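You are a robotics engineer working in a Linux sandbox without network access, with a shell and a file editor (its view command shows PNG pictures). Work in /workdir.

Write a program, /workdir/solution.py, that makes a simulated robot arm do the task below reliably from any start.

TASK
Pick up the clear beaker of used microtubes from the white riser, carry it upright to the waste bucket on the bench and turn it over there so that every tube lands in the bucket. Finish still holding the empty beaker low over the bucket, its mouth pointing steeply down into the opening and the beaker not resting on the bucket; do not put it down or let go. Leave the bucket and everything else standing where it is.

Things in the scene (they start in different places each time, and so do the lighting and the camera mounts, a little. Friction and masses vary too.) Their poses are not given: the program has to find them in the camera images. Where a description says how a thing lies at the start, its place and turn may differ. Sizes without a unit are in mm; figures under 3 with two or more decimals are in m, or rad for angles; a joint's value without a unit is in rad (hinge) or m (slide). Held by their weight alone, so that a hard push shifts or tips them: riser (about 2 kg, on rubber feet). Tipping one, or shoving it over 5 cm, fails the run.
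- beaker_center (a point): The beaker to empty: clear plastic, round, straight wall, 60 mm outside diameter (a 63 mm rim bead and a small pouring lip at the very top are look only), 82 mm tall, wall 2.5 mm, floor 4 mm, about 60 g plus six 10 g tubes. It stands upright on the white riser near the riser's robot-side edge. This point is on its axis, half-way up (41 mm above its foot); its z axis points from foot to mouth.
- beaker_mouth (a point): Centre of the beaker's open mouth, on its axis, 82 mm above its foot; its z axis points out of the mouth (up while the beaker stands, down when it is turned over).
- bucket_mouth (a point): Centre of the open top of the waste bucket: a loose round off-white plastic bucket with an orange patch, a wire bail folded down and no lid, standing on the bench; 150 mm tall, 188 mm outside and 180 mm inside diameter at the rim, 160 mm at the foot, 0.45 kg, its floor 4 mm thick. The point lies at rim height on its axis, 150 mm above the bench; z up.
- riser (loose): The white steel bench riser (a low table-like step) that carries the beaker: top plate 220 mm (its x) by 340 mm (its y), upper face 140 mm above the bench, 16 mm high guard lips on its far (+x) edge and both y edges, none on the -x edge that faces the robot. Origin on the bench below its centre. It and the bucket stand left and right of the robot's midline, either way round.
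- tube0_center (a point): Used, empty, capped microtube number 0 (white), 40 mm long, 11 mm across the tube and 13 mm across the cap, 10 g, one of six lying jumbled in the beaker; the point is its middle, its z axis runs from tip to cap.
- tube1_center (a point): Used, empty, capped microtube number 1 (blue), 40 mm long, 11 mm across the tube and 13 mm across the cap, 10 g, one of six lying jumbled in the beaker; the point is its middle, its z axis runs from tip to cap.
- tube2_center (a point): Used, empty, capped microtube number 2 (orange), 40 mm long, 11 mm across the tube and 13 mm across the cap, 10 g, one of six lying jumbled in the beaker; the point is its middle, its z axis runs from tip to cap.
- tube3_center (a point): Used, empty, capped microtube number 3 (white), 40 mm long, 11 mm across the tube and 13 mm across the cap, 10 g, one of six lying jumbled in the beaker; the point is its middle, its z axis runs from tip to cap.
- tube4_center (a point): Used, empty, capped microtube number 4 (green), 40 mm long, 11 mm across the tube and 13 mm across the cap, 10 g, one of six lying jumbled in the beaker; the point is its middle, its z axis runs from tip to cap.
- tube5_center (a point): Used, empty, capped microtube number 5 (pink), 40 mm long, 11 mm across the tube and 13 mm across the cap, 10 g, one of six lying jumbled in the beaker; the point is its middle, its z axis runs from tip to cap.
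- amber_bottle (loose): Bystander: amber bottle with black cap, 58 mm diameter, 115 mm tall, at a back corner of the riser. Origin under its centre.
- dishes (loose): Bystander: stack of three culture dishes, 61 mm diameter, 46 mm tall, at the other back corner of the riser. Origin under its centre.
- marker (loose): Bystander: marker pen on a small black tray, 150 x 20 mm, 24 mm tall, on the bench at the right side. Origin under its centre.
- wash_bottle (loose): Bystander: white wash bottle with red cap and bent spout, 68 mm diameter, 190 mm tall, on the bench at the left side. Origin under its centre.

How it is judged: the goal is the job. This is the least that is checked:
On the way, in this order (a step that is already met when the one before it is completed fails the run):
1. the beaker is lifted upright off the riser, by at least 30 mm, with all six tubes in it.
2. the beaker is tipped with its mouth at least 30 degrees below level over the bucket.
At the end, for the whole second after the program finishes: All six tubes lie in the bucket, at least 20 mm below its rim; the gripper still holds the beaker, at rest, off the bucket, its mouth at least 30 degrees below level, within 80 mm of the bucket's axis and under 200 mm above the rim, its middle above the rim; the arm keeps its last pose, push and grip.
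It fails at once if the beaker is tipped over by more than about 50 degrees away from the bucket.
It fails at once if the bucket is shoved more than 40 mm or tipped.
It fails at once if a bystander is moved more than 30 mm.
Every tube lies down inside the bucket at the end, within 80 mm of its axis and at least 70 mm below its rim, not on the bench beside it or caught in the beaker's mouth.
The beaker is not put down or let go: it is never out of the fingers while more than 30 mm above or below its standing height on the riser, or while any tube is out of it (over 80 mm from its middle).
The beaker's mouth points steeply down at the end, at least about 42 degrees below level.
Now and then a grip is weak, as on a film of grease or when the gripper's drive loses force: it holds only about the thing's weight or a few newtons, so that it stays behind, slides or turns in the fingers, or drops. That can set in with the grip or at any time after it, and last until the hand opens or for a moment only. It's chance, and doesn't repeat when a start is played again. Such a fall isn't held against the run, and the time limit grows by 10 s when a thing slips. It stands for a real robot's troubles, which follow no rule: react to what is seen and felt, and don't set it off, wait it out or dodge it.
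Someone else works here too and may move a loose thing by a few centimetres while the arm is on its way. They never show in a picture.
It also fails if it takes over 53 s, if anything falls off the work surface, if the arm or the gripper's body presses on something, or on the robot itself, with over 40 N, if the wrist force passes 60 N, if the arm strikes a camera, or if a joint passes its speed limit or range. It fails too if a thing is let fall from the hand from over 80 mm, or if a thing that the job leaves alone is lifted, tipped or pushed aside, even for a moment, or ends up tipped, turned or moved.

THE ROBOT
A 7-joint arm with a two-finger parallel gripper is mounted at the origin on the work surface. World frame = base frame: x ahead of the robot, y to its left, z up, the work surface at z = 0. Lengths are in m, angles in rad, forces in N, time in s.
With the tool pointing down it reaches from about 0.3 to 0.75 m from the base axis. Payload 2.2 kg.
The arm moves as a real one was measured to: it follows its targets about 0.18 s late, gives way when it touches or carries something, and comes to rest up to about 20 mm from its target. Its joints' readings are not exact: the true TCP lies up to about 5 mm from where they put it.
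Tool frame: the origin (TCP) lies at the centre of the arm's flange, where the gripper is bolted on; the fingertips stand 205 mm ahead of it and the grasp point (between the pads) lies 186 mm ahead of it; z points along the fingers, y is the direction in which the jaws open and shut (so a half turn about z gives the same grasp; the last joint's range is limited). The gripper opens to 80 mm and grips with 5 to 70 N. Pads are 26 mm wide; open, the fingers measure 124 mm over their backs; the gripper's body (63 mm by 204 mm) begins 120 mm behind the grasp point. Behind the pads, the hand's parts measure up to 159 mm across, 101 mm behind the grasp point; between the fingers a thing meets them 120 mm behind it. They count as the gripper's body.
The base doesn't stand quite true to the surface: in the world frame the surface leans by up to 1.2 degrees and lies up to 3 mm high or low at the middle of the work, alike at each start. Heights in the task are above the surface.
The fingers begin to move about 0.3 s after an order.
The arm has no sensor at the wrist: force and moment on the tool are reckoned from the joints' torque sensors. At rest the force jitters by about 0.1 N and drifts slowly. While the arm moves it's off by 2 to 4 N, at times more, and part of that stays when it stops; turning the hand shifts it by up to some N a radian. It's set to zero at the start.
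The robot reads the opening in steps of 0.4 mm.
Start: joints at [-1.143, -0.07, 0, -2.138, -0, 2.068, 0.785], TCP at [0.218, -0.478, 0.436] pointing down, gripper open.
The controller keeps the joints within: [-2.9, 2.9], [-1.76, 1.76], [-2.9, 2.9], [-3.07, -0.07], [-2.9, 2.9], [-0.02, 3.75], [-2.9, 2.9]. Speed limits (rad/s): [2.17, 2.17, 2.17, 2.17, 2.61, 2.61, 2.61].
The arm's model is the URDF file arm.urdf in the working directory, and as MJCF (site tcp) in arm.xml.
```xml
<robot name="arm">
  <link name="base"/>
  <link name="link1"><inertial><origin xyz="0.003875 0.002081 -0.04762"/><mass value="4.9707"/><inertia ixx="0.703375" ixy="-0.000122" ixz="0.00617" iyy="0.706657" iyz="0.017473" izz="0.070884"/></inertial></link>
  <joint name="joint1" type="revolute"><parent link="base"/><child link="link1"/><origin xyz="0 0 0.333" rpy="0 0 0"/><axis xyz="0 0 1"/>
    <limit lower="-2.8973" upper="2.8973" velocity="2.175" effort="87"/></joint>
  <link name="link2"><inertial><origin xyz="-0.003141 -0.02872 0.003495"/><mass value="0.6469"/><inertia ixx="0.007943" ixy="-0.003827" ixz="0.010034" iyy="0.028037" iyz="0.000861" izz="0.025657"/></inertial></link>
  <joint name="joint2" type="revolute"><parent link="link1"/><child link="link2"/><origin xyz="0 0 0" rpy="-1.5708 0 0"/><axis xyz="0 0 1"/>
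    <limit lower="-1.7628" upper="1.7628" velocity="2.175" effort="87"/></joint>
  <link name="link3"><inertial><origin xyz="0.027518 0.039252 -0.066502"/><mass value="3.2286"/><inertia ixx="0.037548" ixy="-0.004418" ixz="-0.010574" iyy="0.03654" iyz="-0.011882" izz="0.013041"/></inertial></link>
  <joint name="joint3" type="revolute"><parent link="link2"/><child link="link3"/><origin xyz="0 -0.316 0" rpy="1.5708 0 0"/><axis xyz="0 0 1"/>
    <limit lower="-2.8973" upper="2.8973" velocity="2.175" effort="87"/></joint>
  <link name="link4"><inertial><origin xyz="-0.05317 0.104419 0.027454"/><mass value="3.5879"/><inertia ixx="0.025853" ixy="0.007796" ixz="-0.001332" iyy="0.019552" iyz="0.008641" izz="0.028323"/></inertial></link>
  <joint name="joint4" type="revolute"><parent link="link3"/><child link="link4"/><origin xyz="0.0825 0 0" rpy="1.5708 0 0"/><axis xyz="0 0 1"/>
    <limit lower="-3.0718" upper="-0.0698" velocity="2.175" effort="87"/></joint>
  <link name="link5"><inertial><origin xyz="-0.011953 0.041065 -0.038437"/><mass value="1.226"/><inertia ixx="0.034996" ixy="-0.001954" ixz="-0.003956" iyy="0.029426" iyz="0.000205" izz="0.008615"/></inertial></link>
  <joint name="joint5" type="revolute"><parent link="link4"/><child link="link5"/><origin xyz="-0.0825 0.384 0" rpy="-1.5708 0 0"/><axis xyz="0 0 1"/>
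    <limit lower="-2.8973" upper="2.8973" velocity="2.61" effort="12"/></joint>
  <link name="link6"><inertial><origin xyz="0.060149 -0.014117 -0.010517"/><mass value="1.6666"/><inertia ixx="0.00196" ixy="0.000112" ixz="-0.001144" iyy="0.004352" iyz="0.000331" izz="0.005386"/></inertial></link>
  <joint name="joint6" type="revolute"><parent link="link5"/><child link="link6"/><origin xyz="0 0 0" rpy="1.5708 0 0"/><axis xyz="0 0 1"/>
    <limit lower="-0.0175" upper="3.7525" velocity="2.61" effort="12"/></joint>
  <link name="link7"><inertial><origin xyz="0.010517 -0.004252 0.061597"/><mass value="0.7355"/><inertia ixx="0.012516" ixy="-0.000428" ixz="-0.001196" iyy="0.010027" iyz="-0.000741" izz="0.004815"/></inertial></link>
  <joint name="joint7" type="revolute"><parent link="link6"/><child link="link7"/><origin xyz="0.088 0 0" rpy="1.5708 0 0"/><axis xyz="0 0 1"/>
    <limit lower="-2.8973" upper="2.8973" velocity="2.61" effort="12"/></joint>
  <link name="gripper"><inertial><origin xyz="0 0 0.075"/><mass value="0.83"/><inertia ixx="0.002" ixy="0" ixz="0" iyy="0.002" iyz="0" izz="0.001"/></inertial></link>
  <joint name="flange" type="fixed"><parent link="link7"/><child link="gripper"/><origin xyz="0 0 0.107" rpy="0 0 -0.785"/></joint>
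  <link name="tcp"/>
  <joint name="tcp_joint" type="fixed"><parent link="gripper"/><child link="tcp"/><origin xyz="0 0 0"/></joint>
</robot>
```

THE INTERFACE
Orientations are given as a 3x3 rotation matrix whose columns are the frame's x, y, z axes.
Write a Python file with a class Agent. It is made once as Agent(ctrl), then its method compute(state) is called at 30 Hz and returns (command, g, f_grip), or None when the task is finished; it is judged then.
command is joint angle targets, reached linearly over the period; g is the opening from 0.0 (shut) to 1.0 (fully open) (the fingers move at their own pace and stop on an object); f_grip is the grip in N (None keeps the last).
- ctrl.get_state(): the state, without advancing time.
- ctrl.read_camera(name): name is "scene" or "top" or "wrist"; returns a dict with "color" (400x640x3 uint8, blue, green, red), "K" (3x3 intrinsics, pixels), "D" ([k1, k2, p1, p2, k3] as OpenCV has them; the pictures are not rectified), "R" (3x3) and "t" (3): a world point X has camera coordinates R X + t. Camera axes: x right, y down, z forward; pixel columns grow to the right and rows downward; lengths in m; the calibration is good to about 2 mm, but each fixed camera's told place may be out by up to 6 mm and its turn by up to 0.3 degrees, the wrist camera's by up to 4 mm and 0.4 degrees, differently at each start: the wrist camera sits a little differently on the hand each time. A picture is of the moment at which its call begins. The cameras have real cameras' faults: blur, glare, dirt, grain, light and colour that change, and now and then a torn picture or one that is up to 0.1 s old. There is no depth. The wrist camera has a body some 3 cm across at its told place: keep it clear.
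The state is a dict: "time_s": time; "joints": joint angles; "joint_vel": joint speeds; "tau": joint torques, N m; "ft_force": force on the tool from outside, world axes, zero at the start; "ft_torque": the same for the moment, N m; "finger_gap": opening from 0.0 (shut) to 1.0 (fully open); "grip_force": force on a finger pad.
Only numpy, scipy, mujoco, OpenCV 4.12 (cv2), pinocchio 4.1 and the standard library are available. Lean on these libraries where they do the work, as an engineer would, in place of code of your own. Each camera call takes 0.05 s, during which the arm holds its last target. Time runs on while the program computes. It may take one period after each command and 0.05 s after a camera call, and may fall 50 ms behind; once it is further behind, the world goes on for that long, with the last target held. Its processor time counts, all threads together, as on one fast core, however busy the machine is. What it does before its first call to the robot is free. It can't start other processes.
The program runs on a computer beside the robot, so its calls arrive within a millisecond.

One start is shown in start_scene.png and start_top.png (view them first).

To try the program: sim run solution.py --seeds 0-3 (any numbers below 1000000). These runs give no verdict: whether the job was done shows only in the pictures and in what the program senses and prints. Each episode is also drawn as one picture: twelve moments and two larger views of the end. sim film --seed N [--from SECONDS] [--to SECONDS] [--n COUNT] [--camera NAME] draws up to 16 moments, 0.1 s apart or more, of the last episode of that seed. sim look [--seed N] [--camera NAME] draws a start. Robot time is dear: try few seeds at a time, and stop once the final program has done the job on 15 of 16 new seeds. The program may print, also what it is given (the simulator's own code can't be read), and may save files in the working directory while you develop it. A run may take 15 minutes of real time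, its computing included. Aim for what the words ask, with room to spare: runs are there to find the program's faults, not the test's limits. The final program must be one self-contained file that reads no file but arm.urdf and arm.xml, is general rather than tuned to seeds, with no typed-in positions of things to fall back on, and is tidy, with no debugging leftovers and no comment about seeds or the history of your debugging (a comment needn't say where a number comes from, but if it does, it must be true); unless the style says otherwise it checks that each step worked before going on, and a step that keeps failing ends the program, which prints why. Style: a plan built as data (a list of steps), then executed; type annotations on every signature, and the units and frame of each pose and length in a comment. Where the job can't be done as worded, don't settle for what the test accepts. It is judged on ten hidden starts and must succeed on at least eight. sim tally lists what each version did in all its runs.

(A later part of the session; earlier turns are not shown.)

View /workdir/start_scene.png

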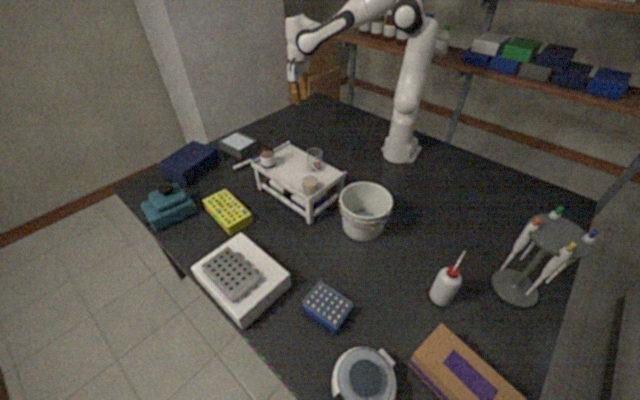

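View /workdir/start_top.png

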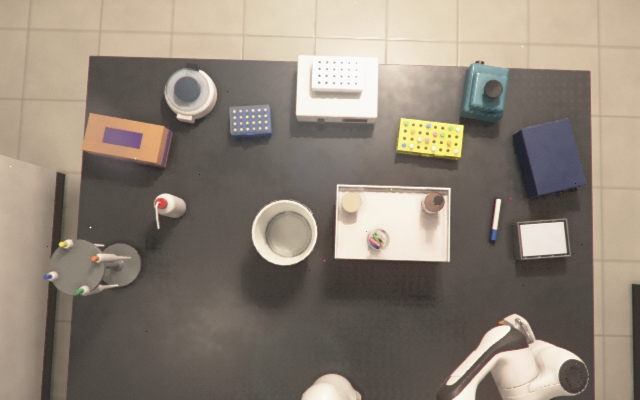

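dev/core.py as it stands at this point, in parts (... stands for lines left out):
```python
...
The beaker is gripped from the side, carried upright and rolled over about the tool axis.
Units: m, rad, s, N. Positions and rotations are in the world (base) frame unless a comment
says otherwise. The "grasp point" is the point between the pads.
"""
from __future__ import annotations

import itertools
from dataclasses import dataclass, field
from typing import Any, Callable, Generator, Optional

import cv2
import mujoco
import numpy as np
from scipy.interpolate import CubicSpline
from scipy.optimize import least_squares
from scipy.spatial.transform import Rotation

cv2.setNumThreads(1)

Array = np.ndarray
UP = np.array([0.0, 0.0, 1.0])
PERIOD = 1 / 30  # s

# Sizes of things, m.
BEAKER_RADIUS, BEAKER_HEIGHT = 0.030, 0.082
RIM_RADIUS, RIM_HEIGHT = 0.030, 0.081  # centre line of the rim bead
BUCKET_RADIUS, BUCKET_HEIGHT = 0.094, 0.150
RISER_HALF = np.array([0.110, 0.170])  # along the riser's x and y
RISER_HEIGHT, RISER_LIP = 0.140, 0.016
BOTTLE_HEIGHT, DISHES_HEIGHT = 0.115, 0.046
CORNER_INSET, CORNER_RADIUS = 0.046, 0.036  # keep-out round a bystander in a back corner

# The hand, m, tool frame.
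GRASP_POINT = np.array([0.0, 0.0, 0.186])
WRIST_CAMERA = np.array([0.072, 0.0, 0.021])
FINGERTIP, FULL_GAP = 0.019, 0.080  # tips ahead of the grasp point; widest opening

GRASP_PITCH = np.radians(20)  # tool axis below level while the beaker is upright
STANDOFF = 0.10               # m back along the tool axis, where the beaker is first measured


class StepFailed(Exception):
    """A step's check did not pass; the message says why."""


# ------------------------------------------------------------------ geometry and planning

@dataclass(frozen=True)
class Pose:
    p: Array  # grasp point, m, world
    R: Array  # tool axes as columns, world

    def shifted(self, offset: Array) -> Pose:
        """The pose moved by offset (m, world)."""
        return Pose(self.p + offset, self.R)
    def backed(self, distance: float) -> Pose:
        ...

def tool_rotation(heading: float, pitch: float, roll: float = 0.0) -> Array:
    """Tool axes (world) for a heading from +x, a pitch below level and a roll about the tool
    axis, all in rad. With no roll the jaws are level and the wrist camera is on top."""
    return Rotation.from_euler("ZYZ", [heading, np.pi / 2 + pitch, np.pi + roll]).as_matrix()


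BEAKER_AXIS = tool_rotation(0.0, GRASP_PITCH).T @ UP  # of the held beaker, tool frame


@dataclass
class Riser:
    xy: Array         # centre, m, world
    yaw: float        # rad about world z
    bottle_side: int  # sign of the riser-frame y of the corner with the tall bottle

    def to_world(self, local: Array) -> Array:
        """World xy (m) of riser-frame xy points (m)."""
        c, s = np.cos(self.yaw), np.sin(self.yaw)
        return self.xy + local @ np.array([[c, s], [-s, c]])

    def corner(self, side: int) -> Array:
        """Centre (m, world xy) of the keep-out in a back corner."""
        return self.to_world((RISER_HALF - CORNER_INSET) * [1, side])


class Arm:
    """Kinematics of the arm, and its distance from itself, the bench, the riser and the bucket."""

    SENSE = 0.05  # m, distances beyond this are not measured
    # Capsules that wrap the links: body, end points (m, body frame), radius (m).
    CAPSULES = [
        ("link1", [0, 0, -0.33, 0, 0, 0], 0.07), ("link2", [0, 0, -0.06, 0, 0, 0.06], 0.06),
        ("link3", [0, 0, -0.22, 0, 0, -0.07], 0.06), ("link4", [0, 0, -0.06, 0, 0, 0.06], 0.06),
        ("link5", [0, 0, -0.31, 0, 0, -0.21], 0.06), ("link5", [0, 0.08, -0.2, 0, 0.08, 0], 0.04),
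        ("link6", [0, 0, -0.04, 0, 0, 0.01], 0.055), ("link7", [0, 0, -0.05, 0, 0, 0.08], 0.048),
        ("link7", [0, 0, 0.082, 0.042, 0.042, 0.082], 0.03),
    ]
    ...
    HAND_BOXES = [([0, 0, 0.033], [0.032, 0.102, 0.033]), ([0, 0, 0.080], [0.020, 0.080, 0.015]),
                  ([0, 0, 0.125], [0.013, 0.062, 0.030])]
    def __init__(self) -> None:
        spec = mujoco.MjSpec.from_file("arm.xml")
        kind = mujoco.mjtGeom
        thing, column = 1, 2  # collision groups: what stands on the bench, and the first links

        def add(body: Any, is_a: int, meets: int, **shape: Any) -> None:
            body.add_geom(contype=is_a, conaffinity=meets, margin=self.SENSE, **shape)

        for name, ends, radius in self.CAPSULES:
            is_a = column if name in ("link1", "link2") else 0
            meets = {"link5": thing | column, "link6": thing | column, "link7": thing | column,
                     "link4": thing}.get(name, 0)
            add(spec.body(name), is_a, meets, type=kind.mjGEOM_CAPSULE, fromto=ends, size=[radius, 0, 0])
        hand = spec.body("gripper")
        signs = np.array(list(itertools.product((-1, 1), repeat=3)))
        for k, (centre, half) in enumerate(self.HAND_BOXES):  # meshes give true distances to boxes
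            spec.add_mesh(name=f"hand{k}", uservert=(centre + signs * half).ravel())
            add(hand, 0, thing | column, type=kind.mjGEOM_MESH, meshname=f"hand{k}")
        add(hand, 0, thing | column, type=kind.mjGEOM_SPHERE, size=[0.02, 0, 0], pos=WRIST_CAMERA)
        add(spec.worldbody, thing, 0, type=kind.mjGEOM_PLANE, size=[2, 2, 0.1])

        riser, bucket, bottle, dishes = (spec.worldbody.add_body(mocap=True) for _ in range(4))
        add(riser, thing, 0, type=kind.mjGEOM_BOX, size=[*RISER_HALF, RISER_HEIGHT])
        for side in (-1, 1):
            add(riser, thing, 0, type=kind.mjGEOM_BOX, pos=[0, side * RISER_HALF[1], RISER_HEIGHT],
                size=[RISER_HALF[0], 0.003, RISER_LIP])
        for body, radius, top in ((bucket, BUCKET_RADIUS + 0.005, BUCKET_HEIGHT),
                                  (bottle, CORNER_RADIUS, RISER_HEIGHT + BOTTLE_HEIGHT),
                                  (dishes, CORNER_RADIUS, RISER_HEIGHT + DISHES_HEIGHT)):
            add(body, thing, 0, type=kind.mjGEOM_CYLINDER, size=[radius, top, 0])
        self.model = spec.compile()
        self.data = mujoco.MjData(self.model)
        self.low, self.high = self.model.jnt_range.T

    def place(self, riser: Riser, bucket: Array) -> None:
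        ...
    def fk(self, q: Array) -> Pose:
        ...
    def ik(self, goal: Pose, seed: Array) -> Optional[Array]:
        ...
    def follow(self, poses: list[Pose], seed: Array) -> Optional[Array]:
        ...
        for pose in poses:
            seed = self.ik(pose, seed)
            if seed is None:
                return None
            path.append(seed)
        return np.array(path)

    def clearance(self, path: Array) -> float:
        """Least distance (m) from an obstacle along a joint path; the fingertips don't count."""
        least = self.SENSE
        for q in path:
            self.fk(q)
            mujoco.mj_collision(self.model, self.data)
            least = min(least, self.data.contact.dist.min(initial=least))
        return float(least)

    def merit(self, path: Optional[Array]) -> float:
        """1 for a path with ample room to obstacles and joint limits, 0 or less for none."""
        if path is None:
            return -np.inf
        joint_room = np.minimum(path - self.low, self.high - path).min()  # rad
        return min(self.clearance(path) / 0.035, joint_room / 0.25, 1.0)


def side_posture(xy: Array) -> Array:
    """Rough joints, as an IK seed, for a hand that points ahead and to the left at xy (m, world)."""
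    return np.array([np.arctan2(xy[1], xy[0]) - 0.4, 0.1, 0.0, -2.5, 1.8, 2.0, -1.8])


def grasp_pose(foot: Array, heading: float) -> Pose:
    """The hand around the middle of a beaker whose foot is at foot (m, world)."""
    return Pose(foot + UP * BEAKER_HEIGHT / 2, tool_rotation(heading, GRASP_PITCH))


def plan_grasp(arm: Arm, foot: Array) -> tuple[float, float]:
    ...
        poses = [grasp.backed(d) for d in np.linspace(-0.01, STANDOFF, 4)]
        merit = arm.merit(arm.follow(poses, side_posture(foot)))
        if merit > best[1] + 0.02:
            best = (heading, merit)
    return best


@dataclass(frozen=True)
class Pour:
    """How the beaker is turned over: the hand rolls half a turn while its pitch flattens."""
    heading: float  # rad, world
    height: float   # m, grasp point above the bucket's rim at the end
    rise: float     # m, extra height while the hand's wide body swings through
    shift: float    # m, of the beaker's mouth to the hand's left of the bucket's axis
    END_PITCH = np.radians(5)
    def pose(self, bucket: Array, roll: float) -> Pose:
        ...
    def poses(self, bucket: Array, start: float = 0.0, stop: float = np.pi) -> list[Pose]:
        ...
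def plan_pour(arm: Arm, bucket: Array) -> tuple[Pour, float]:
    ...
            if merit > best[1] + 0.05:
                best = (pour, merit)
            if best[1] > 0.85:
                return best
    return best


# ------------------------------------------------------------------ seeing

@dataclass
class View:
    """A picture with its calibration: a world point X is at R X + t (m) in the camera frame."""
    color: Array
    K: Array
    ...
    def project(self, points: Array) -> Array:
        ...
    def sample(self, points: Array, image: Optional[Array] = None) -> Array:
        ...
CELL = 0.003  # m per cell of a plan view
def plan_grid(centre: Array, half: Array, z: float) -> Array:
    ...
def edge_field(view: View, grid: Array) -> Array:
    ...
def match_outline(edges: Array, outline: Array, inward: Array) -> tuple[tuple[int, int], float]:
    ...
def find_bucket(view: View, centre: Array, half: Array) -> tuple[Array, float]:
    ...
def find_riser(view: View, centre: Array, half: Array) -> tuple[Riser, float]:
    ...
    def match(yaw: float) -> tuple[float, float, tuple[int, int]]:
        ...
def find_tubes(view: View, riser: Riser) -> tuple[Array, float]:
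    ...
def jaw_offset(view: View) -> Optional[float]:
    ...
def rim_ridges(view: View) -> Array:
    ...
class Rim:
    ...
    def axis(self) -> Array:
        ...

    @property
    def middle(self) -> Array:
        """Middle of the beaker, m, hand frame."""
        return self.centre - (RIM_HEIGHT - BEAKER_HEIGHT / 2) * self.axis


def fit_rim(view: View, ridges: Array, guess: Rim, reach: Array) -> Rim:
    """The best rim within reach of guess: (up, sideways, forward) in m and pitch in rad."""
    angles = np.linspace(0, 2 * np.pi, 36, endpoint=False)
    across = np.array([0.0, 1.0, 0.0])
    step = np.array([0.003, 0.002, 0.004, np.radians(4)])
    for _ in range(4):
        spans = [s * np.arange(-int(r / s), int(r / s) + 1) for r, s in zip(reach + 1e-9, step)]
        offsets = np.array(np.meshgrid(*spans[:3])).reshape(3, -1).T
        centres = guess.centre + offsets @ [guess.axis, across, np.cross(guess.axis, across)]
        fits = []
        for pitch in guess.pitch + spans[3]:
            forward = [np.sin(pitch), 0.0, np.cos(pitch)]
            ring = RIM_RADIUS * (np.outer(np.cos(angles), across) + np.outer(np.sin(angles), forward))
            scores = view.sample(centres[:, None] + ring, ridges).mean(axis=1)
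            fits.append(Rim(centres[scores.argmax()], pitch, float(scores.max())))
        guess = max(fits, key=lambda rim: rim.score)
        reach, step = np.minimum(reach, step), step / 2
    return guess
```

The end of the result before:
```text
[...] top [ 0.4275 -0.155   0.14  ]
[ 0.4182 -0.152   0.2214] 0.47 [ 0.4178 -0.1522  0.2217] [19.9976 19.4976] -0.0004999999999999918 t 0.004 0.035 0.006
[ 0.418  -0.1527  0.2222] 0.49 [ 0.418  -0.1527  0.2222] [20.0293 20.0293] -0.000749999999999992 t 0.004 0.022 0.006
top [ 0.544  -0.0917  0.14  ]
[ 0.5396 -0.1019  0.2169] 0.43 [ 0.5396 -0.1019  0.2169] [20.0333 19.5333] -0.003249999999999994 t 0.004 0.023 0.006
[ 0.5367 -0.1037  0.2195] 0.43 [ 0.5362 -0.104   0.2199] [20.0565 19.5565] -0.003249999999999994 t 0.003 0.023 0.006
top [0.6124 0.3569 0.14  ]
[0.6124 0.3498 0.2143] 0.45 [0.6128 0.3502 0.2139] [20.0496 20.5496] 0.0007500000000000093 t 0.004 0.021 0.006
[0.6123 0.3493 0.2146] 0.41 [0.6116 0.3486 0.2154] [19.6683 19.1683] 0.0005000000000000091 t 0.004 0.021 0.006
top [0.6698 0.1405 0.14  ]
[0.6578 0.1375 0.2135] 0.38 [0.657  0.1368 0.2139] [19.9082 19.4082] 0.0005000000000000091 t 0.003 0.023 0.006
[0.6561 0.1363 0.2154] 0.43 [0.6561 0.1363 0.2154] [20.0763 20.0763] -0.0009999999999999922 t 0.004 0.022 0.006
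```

```bash
cd /workdir; cat > dev/agent.py <<'E'


# ------------------------------------------------------------------ the job

Command = tuple[Array, float, float]  # joint targets (rad), opening (0..1), grip (N)
Motion = Generator[Command, None, None]


@dataclass(frozen=True)
class Step:
    name: str
    act: Callable[[], Motion]      # does the step and checks it; raises StepFailed
    recover: Callable[[], Motion]  # run after a failure
    resume: str                    # the step to go on from after recovering


class Agent:
    TRIES = 3  # per step

    def __init__(self, ctrl: Any) -> None:
        self.ctrl = ctrl
        self.arm = Arm()
        self.state: dict[str, Any] = ctrl.get_state()
        self.home: Array = self.state["joints"].copy()   # rad
        self.target: Array = self.home.copy()            # rad, where the joints should be
        self.trim: Array = np.zeros(7)                   # rad, added to overcome friction and sag
        self.history: deque[tuple[float, Array]] = deque(maxlen=15)  # time (s) and target (rad)
        self.opening, self.grip = 1.0, GRIP
        self.mount: Optional[tuple[Array, Array]] = None  # wrist camera's R and t (m), hand frame
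        self.riser: Riser
        self.bucket: Array    # its axis, m, world xy
        self.foot: Array      # the standing beaker's foot, m, world
        self.heading: float   # of the grasp, rad, world
        self.pour: Pour
        self.roll = 0.0       # rad, how far the pour has got
        self.gripped: Optional[Rim] = None  # the rim when the fingers had closed
        self.held: Optional[Rim] = None     # the rim as last seen in the fingers
        self.doubts = 0                     # checks in a row that found the hold amiss
        self.plan = [
            Step("survey", self.survey, self.pause, "survey"),
            Step("reach", self.reach, self.go_home, "survey"),
            Step("sight", self.sight, self.go_home, "survey"),
            Step("close in", self.close_in, self.back_out, "sight"),
            Step("grip", self.close_fingers, self.back_out, "sight"),
            Step("lift", self.lift, self.put_back, "sight"),
            Step("carry", self.carry, self.put_back, "sight"),
            Step("aim", self.aim, self.put_back, "sight"),
            Step("tip", self.tip, self.put_back, "sight"),
            Step("pour", self.pour_out, self.pause, "pour"),
            Step("check", self.check_end, self.rock, "pour"),
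        ]
        self.job = self.execute()

    def compute(self, state: dict[str, Any]) -> Optional[Command]:
        self.state = state
        return next(self.job, None)

    def execute(self) -> Motion:
        """Run the plan; a step that keeps failing, or a failed recovery, ends the program."""
        names = [step.name for step in self.plan]
        failures: Counter[str] = Counter()
        index = 0
        while index < len(self.plan):
            step = self.plan[index]
            try:
                yield from step.act()
                index += 1
            except StepFailed as problem:
                failures[step.name] += 1
                print(f"{self.state['time_s']:.1f} s: step '{step.name}' failed: {problem}")
                try:
                    if failures[step.name] >= self.TRIES:
                        raise StepFailed(f"step '{step.name}' keeps failing: {problem}")
                    yield from step.recover()
                except StepFailed as reason:
                    print(f"Giving up: {reason}")
                    return
                index = names.index(step.resume)
        print("Done: the beaker is empty and held mouth-down over the bucket.")

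    # -------------------------------------------------------------- moving

    def tick(self) -> Command:
        """One period's command: the target, plus feedback on the error against the lagged target."""
        now = self.state["time_s"]
        self.history.append((now, self.target))
        times, targets = zip(*self.history)
        due = np.array([np.interp(now - LAG, times, joint) for joint in np.transpose(targets)])
        error = np.clip(due - self.state["joints"], -0.02, 0.02)
        self.trim = np.clip(self.trim + 3.0 * PERIOD * error, -0.05, 0.05)
        joints = np.clip(self.target + self.trim + 0.5 * error, self.arm.low + 0.02, self.arm.high - 0.02)
        return joints, self.opening, self.grip

    def hand(self) -> Pose:
        """Where the joints' readings put the hand."""
        return self.arm.fk(self.state["joints"])

    def pause(self, duration: float = 0.4, watch: Optional[Callable[[], None]] = None) -> Motion:
        for k in range(round(duration / PERIOD)):
            if watch and k % WATCH_EVERY == 0:
                watch()
            yield self.tick()

    def settle(self, tolerance: float = 0.002, watch: Optional[Callable[[], None]] = None) -> Motion:
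        """Wait, for a limited time, until the hand rests within tolerance (m) of its target."""
        goal = self.arm.fk(self.target).p
        for _ in range(8):
            yield from self.pause(WATCH_EVERY * PERIOD, watch)
            if np.linalg.norm(self.hand().p - goal) < tolerance and np.abs(self.state["joint_vel"]).max() < 0.04:
                return

    def move(self, path: Optional[Array], speed: float, joint_speed: float = 0.7,
             watch: Optional[Callable[[], None]] = None, force_limit: float = 25.0) -> Motion:
        """Run smoothly through a joint path at a mean speed (m/s) and joint speed (rad/s) at most.
        Stops and fails if the force on the tool changes by more than force_limit (N)."""
        if path is None:
            raise StepFailed("the way is out of the arm's reach")
        knots = np.vstack([self.target, path])
        travel = np.linalg.norm(np.diff([self.arm.fk(q).p for q in knots], axis=0), axis=1)
        spans = np.maximum(travel / speed, np.abs(np.diff(knots, axis=0)).max(axis=1) / joint_speed)
        times = np.r_[0.0, np.cumsum(spans + 1e-4)]
        curve = PchipInterpolator(times / times[-1], knots)
        force = self.state["ft_force"]
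        for k, phase in enumerate(np.linspace(0, np.pi, round((times[-1] + 0.35) / PERIOD) + 1)[1:]):
            push = np.linalg.norm(self.state["ft_force"] - force)
            if push > force_limit:
                self.target, self.trim = self.state["joints"].copy(), np.zeros(7)
                self.history.clear()
                raise Bumped(f"the hand met a force of {push:.0f} N")
            if watch and k % WATCH_EVERY == 0:
                watch()
            self.target = curve((1 - np.cos(phase)) / 2)
            yield self.tick()

    def path_to(self, *goals: Pose) -> Optional[Array]:
        """Joint path from the present target along straight lines through goals."""
        return self.arm.follow(lines([self.arm.fk(self.target), *goals]), self.target)

    # -------------------------------------------------------------- looking

    def picture(self, camera: str, frames: int) -> View:
        """The median of some frames, which removes grain and a torn frame."""
        shots = [self.ctrl.read_camera(camera) for _ in range(frames)]
        stack = [shot["color"] for shot in shots]
        color = np.median(stack, axis=0) if frames > 1 else stack[0]
        return View(color.astype(np.float32), *(np.asarray(shots[-1][key]) for key in "KDRt"))

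    def wrist_view(self, frames: int = 1) -> View:
        """A wrist picture calibrated in the hand frame."""
        return replace(self.picture("wrist", frames), R=self.mount[0], t=self.mount[1])

    def calibrate_wrist(self) -> None:
        """Take the camera's told place on the resting hand, corrected by the fingertips it sees."""
        view, hand = self.picture("wrist", 3), self.hand()
        R, t = view.R @ hand.R, view.R @ hand.p + view.t
        offset = jaw_offset(replace(view, R=R, t=t))
        self.mount = (R, t + R[:, 1] * (offset or 0.0))

    def refresh_obstacles(self) -> None:
        """Follow the riser and the bucket, which someone may have moved."""
        view = self.picture("top", 3)
        bucket, score = find_bucket(view, self.bucket, np.full(2, MOVED))
        if score > PART_SEEN:
            self.bucket = bucket
        riser, score = find_riser(view, self.riser.xy, np.full(2, MOVED))
        if score > PART_SEEN:
            self.riser = replace(riser, bottle_side=self.riser.bottle_side)
        self.arm.place(self.riser, self.bucket)

    def measure_beaker(self, reach: float, frames: int = 1) -> None:
        """Update the standing beaker's foot from its rim, sought within reach (m) of the last place."""
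        view, hand = self.wrist_view(frames), self.hand()
        up = hand.R.T @ UP
        guess = Rim(hand.R.T @ (self.foot + RIM_HEIGHT * UP - hand.p), np.arctan2(-up[2], up[0]))
        rim = fit_rim(view, rim_ridges(view), guess, np.array([0.015, reach, reach, 0.0]))
        if rim.score < RIM_SEEN:
            raise StepFailed("the wrist camera sees no upright beaker there")
        self.foot = hand.p + hand.R @ rim.centre - RIM_HEIGHT * UP

    def track_rim(self) -> bool:
        """Follow the held beaker's rim in the wrist picture; False if it is not seen."""
        view = self.wrist_view()
        ridges = rim_ridges(view)
        for reach in ([0.009, 0.002, 0.008, 0.14], [0.036, 0.002, 0.020, 0.35]):
            rim = fit_rim(view, ridges, self.held, np.array(reach))
            if rim.score >= RIM_SEEN:
                self.held = rim
                return True
        return False

    def watch_hold(self) -> None:
        """Fail when the beaker is gone, has moved in the fingers, or the grip has lost its force."""
        if self.state["finger_gap"] * FULL_GAP < HELD_GAP[0]:
            raise StepFailed("the beaker has left the fingers")
        self.track_rim()
        slid = np.linalg.norm(self.held.middle - self.gripped.middle)
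        turned = abs(self.held.pitch - self.gripped.pitch)
        weak = self.state["grip_force"] < 0.3 * GRIP
        self.doubts = self.doubts + 1 if weak or slid > SLIP or turned > TURN else 0
        if self.doubts >= 2:
            raise StepFailed(f"the grip is slipping ({slid * 1000:.0f} mm, {np.degrees(turned):.0f} "
                             f"degrees, {self.state['grip_force']:.0f} N on the pads)")

    # -------------------------------------------------------------- steps

    def survey(self) -> Motion:
        """Find the riser, the bucket and the beaker from above, and see that the job is in reach."""
        if self.mount is None:
            self.calibrate_wrist()
        view = self.picture("top", 3)
        self.bucket, bucket_score = find_bucket(view, *WORK_AREA)
        self.riser, riser_score = find_riser(view, *WORK_AREA)
        if min(bucket_score, riser_score) < PART_SEEN:
            raise StepFailed("the top camera does not show both the riser and the bucket")
        xy, contrast = find_tubes(view, self.riser)
        if contrast < 4.0:
            raise StepFailed("the top camera shows no beaker of tubes on the riser")
        self.foot = np.array([*xy, RISER_HEIGHT])
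        self.arm.place(self.riser, self.bucket)
        self.heading = plan_grasp(self.arm, self.foot)
        self.pour = plan_pour(self.arm, self.bucket, CENTRED)
        yield self.tick()

    def reach(self) -> Motion:
        """Swing the hand to the standoff, coming down from above."""
        standoff = grasp_pose(self.foot, self.heading).backed(STANDOFF)
        for rise in (0.08, 0.14, 0.20):
            descent = self.arm.follow(lines([standoff.shifted(rise * UP), standoff]), side_posture(self.foot))
            if descent is None:
                continue
            path = np.vstack([np.linspace(self.target, descent[0], 16)[1:], descent[1:]])
            if self.arm.clearance(path[:16], "fingers") > 0.03:
                yield from self.move(path, 0.35, 0.9)
                yield from self.settle(0.005)
                return
        raise StepFailed("there is no clear way to the beaker")

    def sight(self) -> Motion:
        """Measure the beaker from the standoff and choose the heading anew."""
        self.refresh_obstacles()
        self.measure_beaker(MOVED, frames=3)
        self.heading = plan_grasp(self.arm, self.foot, self.heading)
        yield self.tick()

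    def close_in(self) -> Motion:
        """Put the open fingers round the beaker, measuring it again on the way and at the end."""
        for back, tolerance in ((NEAR, 0.003), (0.0, 0.002)):
            yield from self.move(self.path_to(grasp_pose(self.foot, self.heading).backed(back)),
                                 0.07, force_limit=15.0)
            yield from self.settle(tolerance)
            self.measure_beaker(0.025, frames=3)
        for _ in range(3):
            grasp, hand = grasp_pose(self.foot, self.heading), self.hand()
            miss = np.abs(hand.R.T @ (grasp.p - hand.p))  # m, hand frame
            if (miss < [0.005, 0.003, 0.005]).all():
                return
            if miss[1] > 0.012:
                break
            yield from self.move(self.path_to(grasp), 0.05, force_limit=15.0)
            yield from self.settle()
            self.measure_beaker(0.012, frames=3)
        raise StepFailed("the beaker is not centred between the fingers")

    def close_fingers(self) -> Motion:
        """Close on the beaker and note how it sits in the fingers."""
        self.opening, self.grip = 0.0, GRIP
        for _ in range(round(2.0 / PERIOD)):
            yield self.tick()
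            if self.state["grip_force"] > 0.8 * GRIP:
                break
        yield from self.pause(0.2)
        gap = self.state["finger_gap"] * FULL_GAP
        if not HELD_GAP[0] < gap < HELD_GAP[1] or self.state["grip_force"] < 0.5 * GRIP:
            raise StepFailed(f"the fingers hold {gap * 1000:.0f} mm with {self.state['grip_force']:.0f} N")
        self.held = CENTRED
        if not (self.track_rim() and self.track_rim()):
            raise StepFailed("the beaker's rim is not seen between the fingers")
        self.gripped, self.doubts, self.roll = self.held, 0, 0.0
        hand = self.hand()
        self.foot = hand.p + hand.R @ self.held.centre - RIM_HEIGHT * UP

    def lift(self) -> Motion:
        """Raise the beaker straight up and see that it has come along."""
        yield from self.move(self.path_to(self.arm.fk(self.target).shifted(LIFT * UP)), 0.07,
                             watch=self.watch_hold)
        yield from self.pause(0.3, self.watch_hold)
        if not (self.track_rim() or self.track_rim()):
            raise StepFailed("the beaker has not come up with the hand")

    def transit(self, goal: Pose) -> Optional[Array]:
        """The lowest joint path on which the upright beaker clears everything on its way to goal."""
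        start = self.arm.fk(self.target)
        best: tuple[Optional[Array], float] = (None, 0.0)
        for z in max(start.p[2], goal.p[2]) + np.arange(0.0, 0.13, 0.03):
            path = self.path_to(*(end.shifted((z - end.p[2]) * UP) for end in (start, goal)), goal)
            merit = self.arm.merit(path, "beaker")
            if merit > best[1] + 0.05:
                best = (path, merit)
            if best[1] > 0.85:
                break
        return best[0]

    def carry(self) -> Motion:
        """Carry the beaker upright to where the pour begins."""
        self.pour = plan_pour(self.arm, self.bucket, self.held)
        yield from self.move(self.transit(self.pour.pose(self.bucket, self.held, 0.0)), 0.2,
                             watch=self.watch_hold)
        yield from self.settle(0.006, self.watch_hold)

    def aim(self) -> Motion:
        """See that the beaker is over the bucket, and follow the bucket if it has been moved."""
        for _ in range(3):
            planned = self.bucket
            self.bucket, score = find_bucket(self.picture("top", 3), planned, np.full(2, MOVED))
            if score < PART_SEEN:
                self.bucket = planned
            elif np.linalg.norm(self.bucket - planned) < 0.008:
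                return
            else:
                self.refresh_obstacles()
                yield from self.carry()
        raise StepFailed("the bucket is not seen at rest under the beaker")

    def roll_to(self, roll: float, rate: float, watch: Optional[Callable[[], None]]) -> Motion:
        """Follow the pour from where it has got to roll (rad), at a mean rate (rad/s)."""
        start, joint7 = self.roll, self.target[6]
        poses = self.pour.poses(self.bucket, self.held, start, roll)
        try:
            yield from self.move(self.arm.follow(poses, self.target), 0.1, rate, watch)
            self.roll = roll
        except StepFailed:
            self.roll = float(np.clip(start + self.target[6] - joint7, 0.0, np.pi))
            raise

    def tip(self) -> Motion:
        """Roll the beaker as far as it goes with the tubes still safely inside."""
        yield from self.roll_to(np.radians(70), 1.0, self.watch_hold)

    def pour_out(self) -> Motion:
        """Roll on until the mouth points down."""
        yield from self.roll_to(np.pi, 0.7, self.track_rim)
        yield from self.settle(0.005)

    def check_end(self) -> Motion:
        """See that the beaker is empty, still held, and mouth-down low over the bucket."""
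        yield from self.pause(0.5)
        if self.state["finger_gap"] * FULL_GAP < HELD_GAP[0]:
            raise StepFailed("the beaker has left the fingers")
        self.track_rim()

    # -------------------------------------------------------------- recoveries

    def go_home(self) -> Motion:
        """Clear the top camera's view."""
        yield from self.move(self.path_to(self.arm.fk(self.target).shifted(0.12 * UP)), 0.2)
        yield from self.move(self.home[None], 0.35, 0.9)
        yield from self.settle(0.01)

    def back_out(self) -> Motion:
        """Open the fingers and draw back to the standoff."""
        self.opening = 1.0
        for _ in range(round(1.5 / PERIOD)):
            if self.state["finger_gap"] > 0.97:
                break
            yield self.tick()
        yield from self.move(self.path_to(grasp_pose(self.foot, self.heading).backed(STANDOFF)), 0.12)
        yield from self.settle(0.005)

    def put_back(self) -> Motion:
        """Stand the beaker on the riser again, so that it can be gripped afresh."""
        self.grip = FIRMEST_GRIP
        if self.state["finger_gap"] * FULL_GAP > HELD_GAP[0]:
            if self.roll > 0.0:
                yield from self.roll_to(0.0, 1.3, self.track_rim)
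            if np.linalg.norm((self.hand().p - self.foot)[:2]) > 0.03:
                above = standing_pose(self.foot + LIFT * UP, self.heading, self.held)
                yield from self.move(self.transit(above), 0.3, 1.0)
            self.track_rim()
            try:
                yield from self.move(self.path_to(standing_pose(self.foot, self.heading, self.held)),
                                     0.06, force_limit=8.0)
                yield from self.settle(0.003)
            except Bumped:
                pass  # the beaker's foot has met the riser
        yield from self.back_out()

    def rock(self) -> Motion:
        """Roll back part of the way, so that pouring again loosens any tube left behind."""
        yield from self.roll_to(np.radians(120), 1.3, self.track_rim)
E
python - <<'E'
s=open('/workdir/dev/core.py').read()
s=s.replace('''from dataclasses import dataclass, field''','''from collections import Counter, deque
from dataclasses import dataclass, replace''').replace("from scipy.interpolate import CubicSpline\nfrom scipy.optimize import least_squares\n","from scipy.interpolate import PchipInterpolator\n")
s=s.replace("import Rotation\n","import Rotation, Slerp\n")
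s=s.replace("PERIOD = 1 / 30  # s","PERIOD, LAG = 1 / 30, 0.21  # s: control period; delay from a command to the joints' readings")
a=s.index("GRASP_PITCH = np"); b=s.index("class StepFailed")
s=s[:a]+'''# How the job is done.
WORK_AREA = (np.array([0.55, 0.0]), np.array([0.22, 0.45]))  # centre and half sizes, m, world xy
GRASP_PITCH = np.radians(20)    # tool axis below level while the beaker is upright
STANDOFF, NEAR = 0.12, 0.065    # m back along the tool axis, where the beaker is measured
LIFT = 0.06                     # m
GRIP, FIRMEST_GRIP = 40.0, 70.0  # N
MOVED = 0.06                    # m, how far round its last place a thing is sought again

# What the checks accept.
HELD_GAP = (0.045, 0.066)       # m, opening with the beaker in the fingers
SLIP, TURN = 0.005, np.radians(7)  # m and rad that the beaker may move in the fingers
PART_SEEN, RIM_SEEN = 0.45, 0.22  # least scores for an outline from above and for the rim
WATCH_EVERY = 5                 # periods between looks at the held beaker


'''+s[b:]
s=s.replace('''says why."""
''','''says why."""


class Bumped(StepFailed):
    """A move was stopped by a force on the tool."""
''',1)
# Rim class up front
a=s.index("@dataclass(frozen=True)\nclass Rim:"); b=s.index("def fit_rim")
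rim=s[a:b]; s=s[:a]+s[b:]
s=s.replace('''BEAKER_AXIS = tool_rotation(0.0, GRASP_PITCH).T @ UP  # of the held beaker, tool frame

''','''def lines(corners: list[Pose]) -> list[Pose]:
    """Poses some 15 mm or 0.1 rad apart on straight lines through corners, the first left out."""
    poses = []
    for a, b in itertools.pairwise(corners):
        ends = Rotation.from_matrix([a.R, b.R])
        size = max(np.linalg.norm(b.p - a.p) / 0.015, (ends[0].inv() * ends[1]).magnitude() / 0.1)
        shares = np.linspace(0, 1, int(size) + 2)[1:]
        poses += [Pose(a.p + share * (b.p - a.p), R)
                  for share, R in zip(shares, Slerp([0, 1], ends)(shares).as_matrix())]
    return poses


'''+rim+'''# The rim of a beaker that is held as intended, by its middle.
CENTRED = Rim(tool_rotation(0.0, GRASP_PITCH).T @ UP * (RIM_HEIGHT - BEAKER_HEIGHT / 2), GRASP_PITCH)

''')
s=s.replace('''        add(spec.worldbody, thing''','''        add(hand, 0, 0, name="fingers", type=kind.mjGEOM_CYLINDER, size=[0.020, 0.045, 0],
            pos=GRASP_POINT, zaxis=[0, 1, 0])
        add(hand, 0, 0, name="beaker", type=kind.mjGEOM_CYLINDER, size=[0.045, BEAKER_HEIGHT / 2, 0],
            pos=GRASP_POINT, zaxis=CENTRED.axis)
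        add(spec.worldbody, thing''')
s=s.replace("        thing, column = 1, 2  # collision groups: what stands on the bench, and the first links\n","        thing, column = self.THING, self.COLUMN\n")
s=s.replace("are not measured\n","are not measured\n    THING, COLUMN = 1, 2  # collision groups: what stands on the bench; the arm's first links\n")
s=s.replace('''add(hand, 0, 0, name="fingers", type=kind.mjGEOM_CYLINDER, size=[0.020, 0.045, 0],
            pos=GRASP_POINT, zaxis=[0, 1, 0])''','''add(hand, 0, 0, name="fingers", type=kind.mjGEOM_CYLINDER, size=[0.023, 0, 0],
            fromto=[0, -0.05, GRASP_POINT[2], 0, 0.05, GRASP_POINT[2]])''')
s=s.replace('''size=[0.045, BEAKER_HEIGHT / 2, 0],
            pos=GRASP_POINT, zaxis=CENTRED.axis)''','''size=[BEAKER_RADIUS + 0.01, 0, 0],
            fromto=np.r_[GRASP_POINT - CENTRED.centre, GRASP_POINT + CENTRED.centre])''')
s=s.replace('''    def clearance(self, path: Array) -> float:
        """Least distance (m) from an obstacle along a joint path; the fingertips don't count."""
''','''    def clearance(self, path: Array, tip: str = "") -> float:
        """Least distance (m) from an obstacle along a joint path. The "fingers" or the held
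        "beaker" count only when named as tip."""
        for name in ("fingers", "beaker"):
            self.model.geom(name).conaffinity = self.THING * (name == tip)
''')
s=s.replace("def merit(self, path: Optional[Array]) ->","def merit(self, path: Optional[Array], tip: str = \"\") ->").replace("self.clearance(path) / 0.035","self.clearance(path, tip) / 0.035")
s=s.replace('''add(hand, 0, 0, name="fingers"''','''add(hand, 0, thing, name="fingers"''').replace('''add(hand, 0, 0, name="beaker"''','''add(hand, 0, thing, name="beaker"''')
a=s.index("def grasp_pose"); b=s.index("# ------------------------------------------------------------------ seeing")
s=s[:a]+'''def standing_pose(foot: Array, heading: float, held: Rim) -> Pose:
    """The hand at heading (rad, world) when the beaker it holds is upright at foot (m, world)."""
    R = tool_rotation(heading, held.pitch)
    return Pose(foot + RIM_HEIGHT * UP - R @ held.centre, R)


def grasp_pose(foot: Array, heading: float) -> Pose:
    """The hand at heading (rad, world) round the middle of a beaker standing at foot (m, world)."""
    return standing_pose(foot, heading, CENTRED)


def plan_grasp(arm: Arm, foot: Array, preferred: Optional[float] = None) -> float:
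    """A heading (rad, world) with room for taking the beaker that stands at foot (m, world)."""
    slants = np.radians([45, 40, 50, 35, 55, 30, 60, 25, 65, 20, 70, 15, 80])
    headings = list(np.arctan2(foot[1], foot[0]) + slants)
    if preferred is not None:
        headings = sorted(headings + [preferred], key=lambda heading: abs(heading - preferred))
    best = (0.0, 0.0)
    for heading in headings:
        poses = [grasp_pose(foot, heading).backed(d) for d in np.linspace(-0.01, STANDOFF, 5)]
        merit = arm.merit(arm.follow(poses, side_posture(foot)))
        if merit > best[1] + 0.05:
            best = (heading, merit)
    if best[1] < 0.25:
        raise StepFailed("there is no room for the hand round the beaker")
    return best[0]


@dataclass(frozen=True)
class Pour:
    """How the beaker is turned over: the hand rolls half a turn while its pitch flattens."""
    heading: float  # rad, world
    height: float   # m, the beaker's middle above the bucket's rim at the end
    rise: float     # m, extra height while the hand's wide body swings through
    shift: float    # m, of the beaker's mouth to the hand's left of the bucket's axis

    STEEPNESS = np.radians(65)  # of the mouth below level at the end

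    def pose(self, bucket: Array, held: Rim, roll: float) -> Pose:
        """The hand at roll (rad, 0..pi), with the mouth over the bucket's axis (m, world xy)."""
        late = np.clip(roll / (np.pi / 2) - 1, 0, 1) ** 2
        end_pitch = np.clip(np.pi / 2 - self.STEEPNESS - held.pitch, *np.radians([-10, 20]))
        R = tool_rotation(self.heading, (1 - late) * GRASP_PITCH + late * end_pitch, roll)
        left = np.array([-np.sin(self.heading), np.cos(self.heading)])
        xy = bucket + self.shift * left - (R @ (held.centre + 0.010 * held.axis))[:2]
        z = BUCKET_HEIGHT + self.height + (1 - late) * self.rise - min((R @ held.middle)[2], 0.0)
        return Pose(np.array([*xy, z]), R)

    def poses(self, bucket: Array, held: Rim, start: float = 0.0, stop: float = np.pi) -> list[Pose]:
        """The hand's poses from roll start to roll stop (rad)."""
        return [self.pose(bucket, held, roll) for roll in np.linspace(start, stop, 13)]


def plan_pour(arm: Arm, bucket: Array, held: Rim) -> Pour:
    """The lowest pour with ample room over the bucket (m, world xy)."""
    best: tuple[Optional[Pour], float] = (None, 0.0)
    levels = ((0.085, 0.0, 0.0), (0.085, 0.02, 0.0), (0.10, 0.02, 0.01), (0.12, 0.02, 0.015),
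              (0.14, 0.02, 0.015))
    for level, slant in itertools.product(levels, np.radians([45, 35, 55, 27, 20, 70])):
        pour = Pour(np.arctan2(bucket[1], bucket[0]) + slant, *level)
        merit = arm.merit(arm.follow(pour.poses(bucket, held), side_posture(bucket)))
        if merit > best[1] + 0.05:
            best = (pour, merit)
        if best[1] > 0.85:
            break
    if best[1] < 0.25:
        raise StepFailed("there is no room to turn the beaker over the bucket")
    return best[0]


'''+s[b:]
open('/workdir/solution.py','w').write(s+open('/workdir/dev/agent.py').read())
E
cat > dev/tail.py <<'E'

import pickle,time
_Base=Agent
class Agent(_Base):
    def __init__(s,ctrl):
        s.L=dict(log=[],pics=[],trk=[],ev=[]); s.cur=''
        np.set_printoptions(precision=3,suppress=True,linewidth=170)
        super().__init__(ctrl)
        def wrap(st):
            def act():
                s.cur=st.name; s.L['ev'].append((s.state['time_s'],st.name))
                yield from st.act()
                x=dict(survey=lambda:(s.foot,s.bucket,s.heading),sight=lambda:(s.foot,s.bucket,s.heading),carry=lambda:s.pour,aim=lambda:s.bucket,
                  grip=lambda:(s.held.middle*1000,np.degrees(s.held.pitch),s.state['finger_gap']*80,s.state['grip_force']),check=lambda:(s.held.middle*1000,np.degrees(s.held.pitch),s.held.score)).get(st.name)
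                if x: print('  %.1f %s'%(s.state['time_s'],st.name),str(x()).replace('np.float64','').replace('array',''))
            return replace(st,act=act)
        s.plan=[wrap(p) for p in s.plan]
    def picture(s,cam,n):
        v=super().picture(cam,n); s.L['pics'].append((s.state['time_s'],s.cur,cam,replace(v,color=v.color.astype(np.uint8)).__dict__,s.state['joints'])); return v
    def track_rim(s,*a):
        ok=super().track_rim(*a); s.L['trk'].append((s.state['time_s'],s.cur,ok,s.held.centre,s.held.pitch,s.held.score,s.state['grip_force'],s.state['finger_gap'],s.roll)); return ok
    def compute(s,st):
        r=super().compute(st)
        s.L['log'].append((st,s.target))
        if r is None:
            s.L['mount']=s.mount; name='data/r_%d.pkl'%(time.time()*1000%1e9); print(name)
            pickle.dump(s.L,open(name,'wb'))
        return r
E
cat > dev/run.sh <<'E'
cat solution.py dev/tail.py > dev/logged.py; sim run dev/logged.py --seeds $1
E
cat > dev/t3.py <<'E'
import sys; sys.path.insert(0,'.')
from solution import *
import pickle,glob,time
class C:
    def __init__(s,d): s.d=d
    def get_state(s): return s.d['st']
    def read_camera(s,n): return s.d[n][0]
for f in sorted(glob.glob('data/cap*')):
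    d=pickle.load(open(f,'rb')); a=Agent(C(d)); next(a.survey()); g=a.reach(); next(g)
    a.target=a.arm.ik(grasp_pose(a.foot,a.heading).shifted(UP*LIFT),side_posture(a.foot)); t=time.process_time()
    p=a.transit(a.pour.pose(a.bucket,CENTRED,0)); print(a.heading,a.pour,max(a.arm.fk(q).p[2] for q in p),a.arm.merit(p,'beaker'),time.process_time()-t)
E
python dev/t3.py
```

```text
0.6184703888188194 Pour(heading=np.float64(0.9143529830824972), height=0.1, rise=0.02, shift=0.01) 0.26999994899360763 1.0 0.006089473000000067
0.7304192672871858 Pour(heading=np.float64(0.3361380507855679), height=0.085, rise=0.0, shift=0.0) 0.3310003515679494 1.0 0.022201369000000026
0.7894777463845557 Pour(heading=np.float64(0.614111319144933), height=0.085, rise=0.0, shift=0.0) 0.27100000472051056 1.0 0.012750234999999943
0.524835480890737 Pour(heading=np.float64(0.6668414115348829), height=0.12, rise=0.02, shift=0.015) 0.3500002502523887 0.8577105869647017 0.014317875999999785
0.8926794228474915 Pour(heading=np.float64(0.3939062353679358), height=0.085, rise=0.0, shift=0.0) 0.33099999129702234 1.0 0.024931950000000036
0.5584933257639753 Pour(heading=np.float64(1.2964554752954949), height=0.085, rise=0.0, shift=0.0) 0.24100011112107617 1.0 0.006920392999999692
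0.9379709637308764 Pour(heading=np.float64(0.506088658737128), height=0.085, rise=0.0, shift=0.0) 0.24100001261457504 1.0 0.005191971999999989
0.6382172916838804 Pour(heading=np.float64(1.1688736529250607), height=0.085, rise=0.0, shift=0.0) 0.2410000146099532 1.0 0.007163821999999875
```

```bash
cd /workdir; sh dev/run.sh 0-3
```

```text
seed 0: stopped at 53.00 s: out of time (53.0 s, 1.02 s of it while the program computed)
  peaks (forces smoothed over 0.04 s; joint_speed as a share of its limit): {'wrist_N': 2.38, 'joint_speed': 0.49}
  printed:
      0.6 survey (([0.612, 0.357, 0.14 ]), ([ 0.607, -0.105]), (0.7894777463845557))
      5.0 sight (([0.612, 0.348, 0.131]), ([ 0.61 , -0.105]), (0.7894777463845557))
      11.2 grip (([ 1.27 ,  0.75 , -4.187]), (20.0), 56.57341614906832, 29.46848693769425)
    12.8 s: step 'lift' failed: the grip is slipping (8 mm, 3 degrees, 29 N on the pads)
      17.5 sight (([0.605, 0.343, 0.134]), ([ 0.61 , -0.105]), (0.7894777463845557))
      23.4 grip (([ 0.618,  1.   , -3.789]), (19.5), 55.82409937888198, 39.99660318251699)
    28.2 s: step 'carry' failed: the grip is slipping (20 mm, 5 degrees, 40 N on the pads)
      34.4 sight (([0.602, 0.34 , 0.134]), ([ 0.61 , -0.105]), (0.7894777463845557))
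      40.2 grip (([ 1.963,  0.75 , -3.378]), (20.0), 55.82409937888198, 39.9999859649688)
    44.9 s: step 'carry' failed: the grip is slipping (12 mm, 3 degrees, 40 N on the pads)
      51.1 sight (([0.602, 0.339, 0.133]), ([ 0.61 , -0.105]), (0.7894777463845557))
seed 1: stopped at 41.18 s: the program stopped with an error, or used up its computing time (41.18 s, 0.86 s of it while the program computed)
  peaks (forces smoothed over 0.04 s; joint_speed as a share of its limit): {'wrist_N': 2.58, 'joint_speed': 0.48}
  printed:
    Traceback (most recent call last):
      File "/workdir/dev/logged.py", line 886, in compute
        pickle.dump(s.L,open(name,'wb'))
        ~~~~~~~~~~~^^^^^^^^^^^^^^^^^^^^^
    OSError: [Errno 27] File too large
      0.7 survey (([ 0.544, -0.092,  0.14 ]), ([0.661, 0.207]), (0.6184703888188194))
      4.8 sight (([ 0.543, -0.104,  0.137]), ([0.661, 0.207]), (0.6184703888188194))
      8.5 grip (([ 1.683,  0.25 , -3.105]), (19.5), 56.57341614906832, 39.99758325051516)
    13.2 s: step 'carry' failed: the grip is slipping (26 mm, 4 degrees, 40 N on the pads)
      19.1 sight (([ 0.538, -0.111,  0.135]), ([0.661, 0.207]), (0.6184703888188194))
      23.1 grip (([ 2.007,  0.25 , -2.166]), (19.5), 56.57341614906832, 39.9958778754808)
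    27.2 s: step 'carry' failed: the grip is slipping (7 mm, 2 degrees, 40 N on the pads)
      32.7 sight (([ 0.539, -0.111,  0.136]), ([0.661, 0.207]), (0.6184703888188194))
      36.8 grip (([ 1.665,  0.25 , -3.106]), (19.5), 56.57341614906832, 39.99552814755589)
    41.1 s: step 'carry' failed: the grip is slipping (7 mm, 2 degrees, 40 N on the pads)
    Giving up: step 'carry' keeps failing: the grip is slipping (7 mm, 2 degrees, 40 N on the pads)
    data/r_221848534.pkl
seed 2: stopped at 53.00 s: out of time (53.0 s, 1.04 s of it while the program computed)
  peaks (forces smoothed over 0.04 s; joint_speed as a share of its limit): {'wrist_N': 2.7, 'joint_speed': 0.51}
  printed:
      0.6 survey (([0.67 , 0.141, 0.14 ]), ([ 0.616, -0.297]), (0.7304192672871858))
      4.8 sight (([0.658, 0.137, 0.134]), ([ 0.616, -0.297]), (0.7304192672871858))
      8.5 grip (([ 1.665,  0.5  , -3.106]), (19.5), 57.32273291925466, 39.99830313026905)
    12.2 s: step 'carry' failed: the grip is slipping (25 mm, 4 degrees, 40 N on the pads)
      18.1 sight (([0.636, 0.123, 0.135]), ([ 0.616, -0.297]), (0.7304192672871858))
      22.0 grip (([ 0.787,  0.25 , -2.254]), (19.5), 57.32273291925466, 39.99698848463595)
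      27.6 carry Pour(heading=(0.3361380507855679), height=0.085, rise=0.0, shift=0.0)
      27.6 aim [ 0.616 -0.294]
    29.4 s: step 'tip' failed: the grip is slipping (6 mm, 1 degrees, 40 N on the pads)
      37.0 sight (([0.635, 0.116, 0.136]), ([ 0.616, -0.297]), (0.7304192672871858))
      41.0 grip (([ 1.129,  0.5  , -1.314]), (19.5), 57.32273291925466, 39.99762098304927)
    46.0 s: step 'carry' failed: the grip is slipping (6 mm, 0 degrees, 40 N on the pads)
      51.9 sight (([0.639, 0.118, 0.135]), ([ 0.616, -0.297]), (0.7304192672871858))
seed 3: stopped at 33.95 s: the program stopped with an error, or used up its computing time (33.95 s, 0.82 s of it while the program computed)
  peaks (forces smoothed over 0.04 s; joint_speed as a share of its limit): {'wrist_N': 1.98, 'joint_speed': 0.48}
  printed:
    Traceback (most recent call last):
      File "/workdir/dev/logged.py", line 886, in compute
        pickle.dump(s.L,open(name,'wb'))
        ~~~~~~~~~~~^^^^^^^^^^^^^^^^^^^^^
    OSError: [Errno 27] File too large
      0.7 survey (([ 0.427, -0.155,  0.14 ]), ([0.529, 0.174]), (0.524835480890737))
      4.9 sight (([ 0.418, -0.154,  0.143]), ([0.529, 0.174]), (0.524835480890737))
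      8.6 grip (([ 1.568,  0.5  , -3.435]), (18.999999999999996), 55.82409937888198, 39.99297546688467)
    11.5 s: step 'carry' failed: the grip is slipping (5 mm, 1 degrees, 40 N on the pads)
      16.2 sight (([ 0.422, -0.151,  0.138]), ([0.529, 0.174]), (0.524835480890737))
      20.5 grip (([ 1.206,  0.5  , -2.239]), (18.999999999999996), 55.44944099378882, 39.99825643521035)
      27.4 carry Pour(heading=(0.6668414115348829), height=0.12, rise=0.02, shift=0.015)
      27.4 aim [0.529 0.174]
      33.9 check (([ 1.437,  0.75 , -1.394]), (19.5), 0.4823513627052307)
    Done: the beaker is empty and held mouth-down over the bucket.
    data/r_221840014.pkl
seed 0 drawn, picture: /workdir/pics/film_16_0.png
seed 1 drawn, picture: /workdir/pics/film_16_1.png
seed 2 drawn, picture: /workdir/pics/film_16_2.png
seed 3 drawn, picture: /workdir/pics/film_16_3.png
4 run
```

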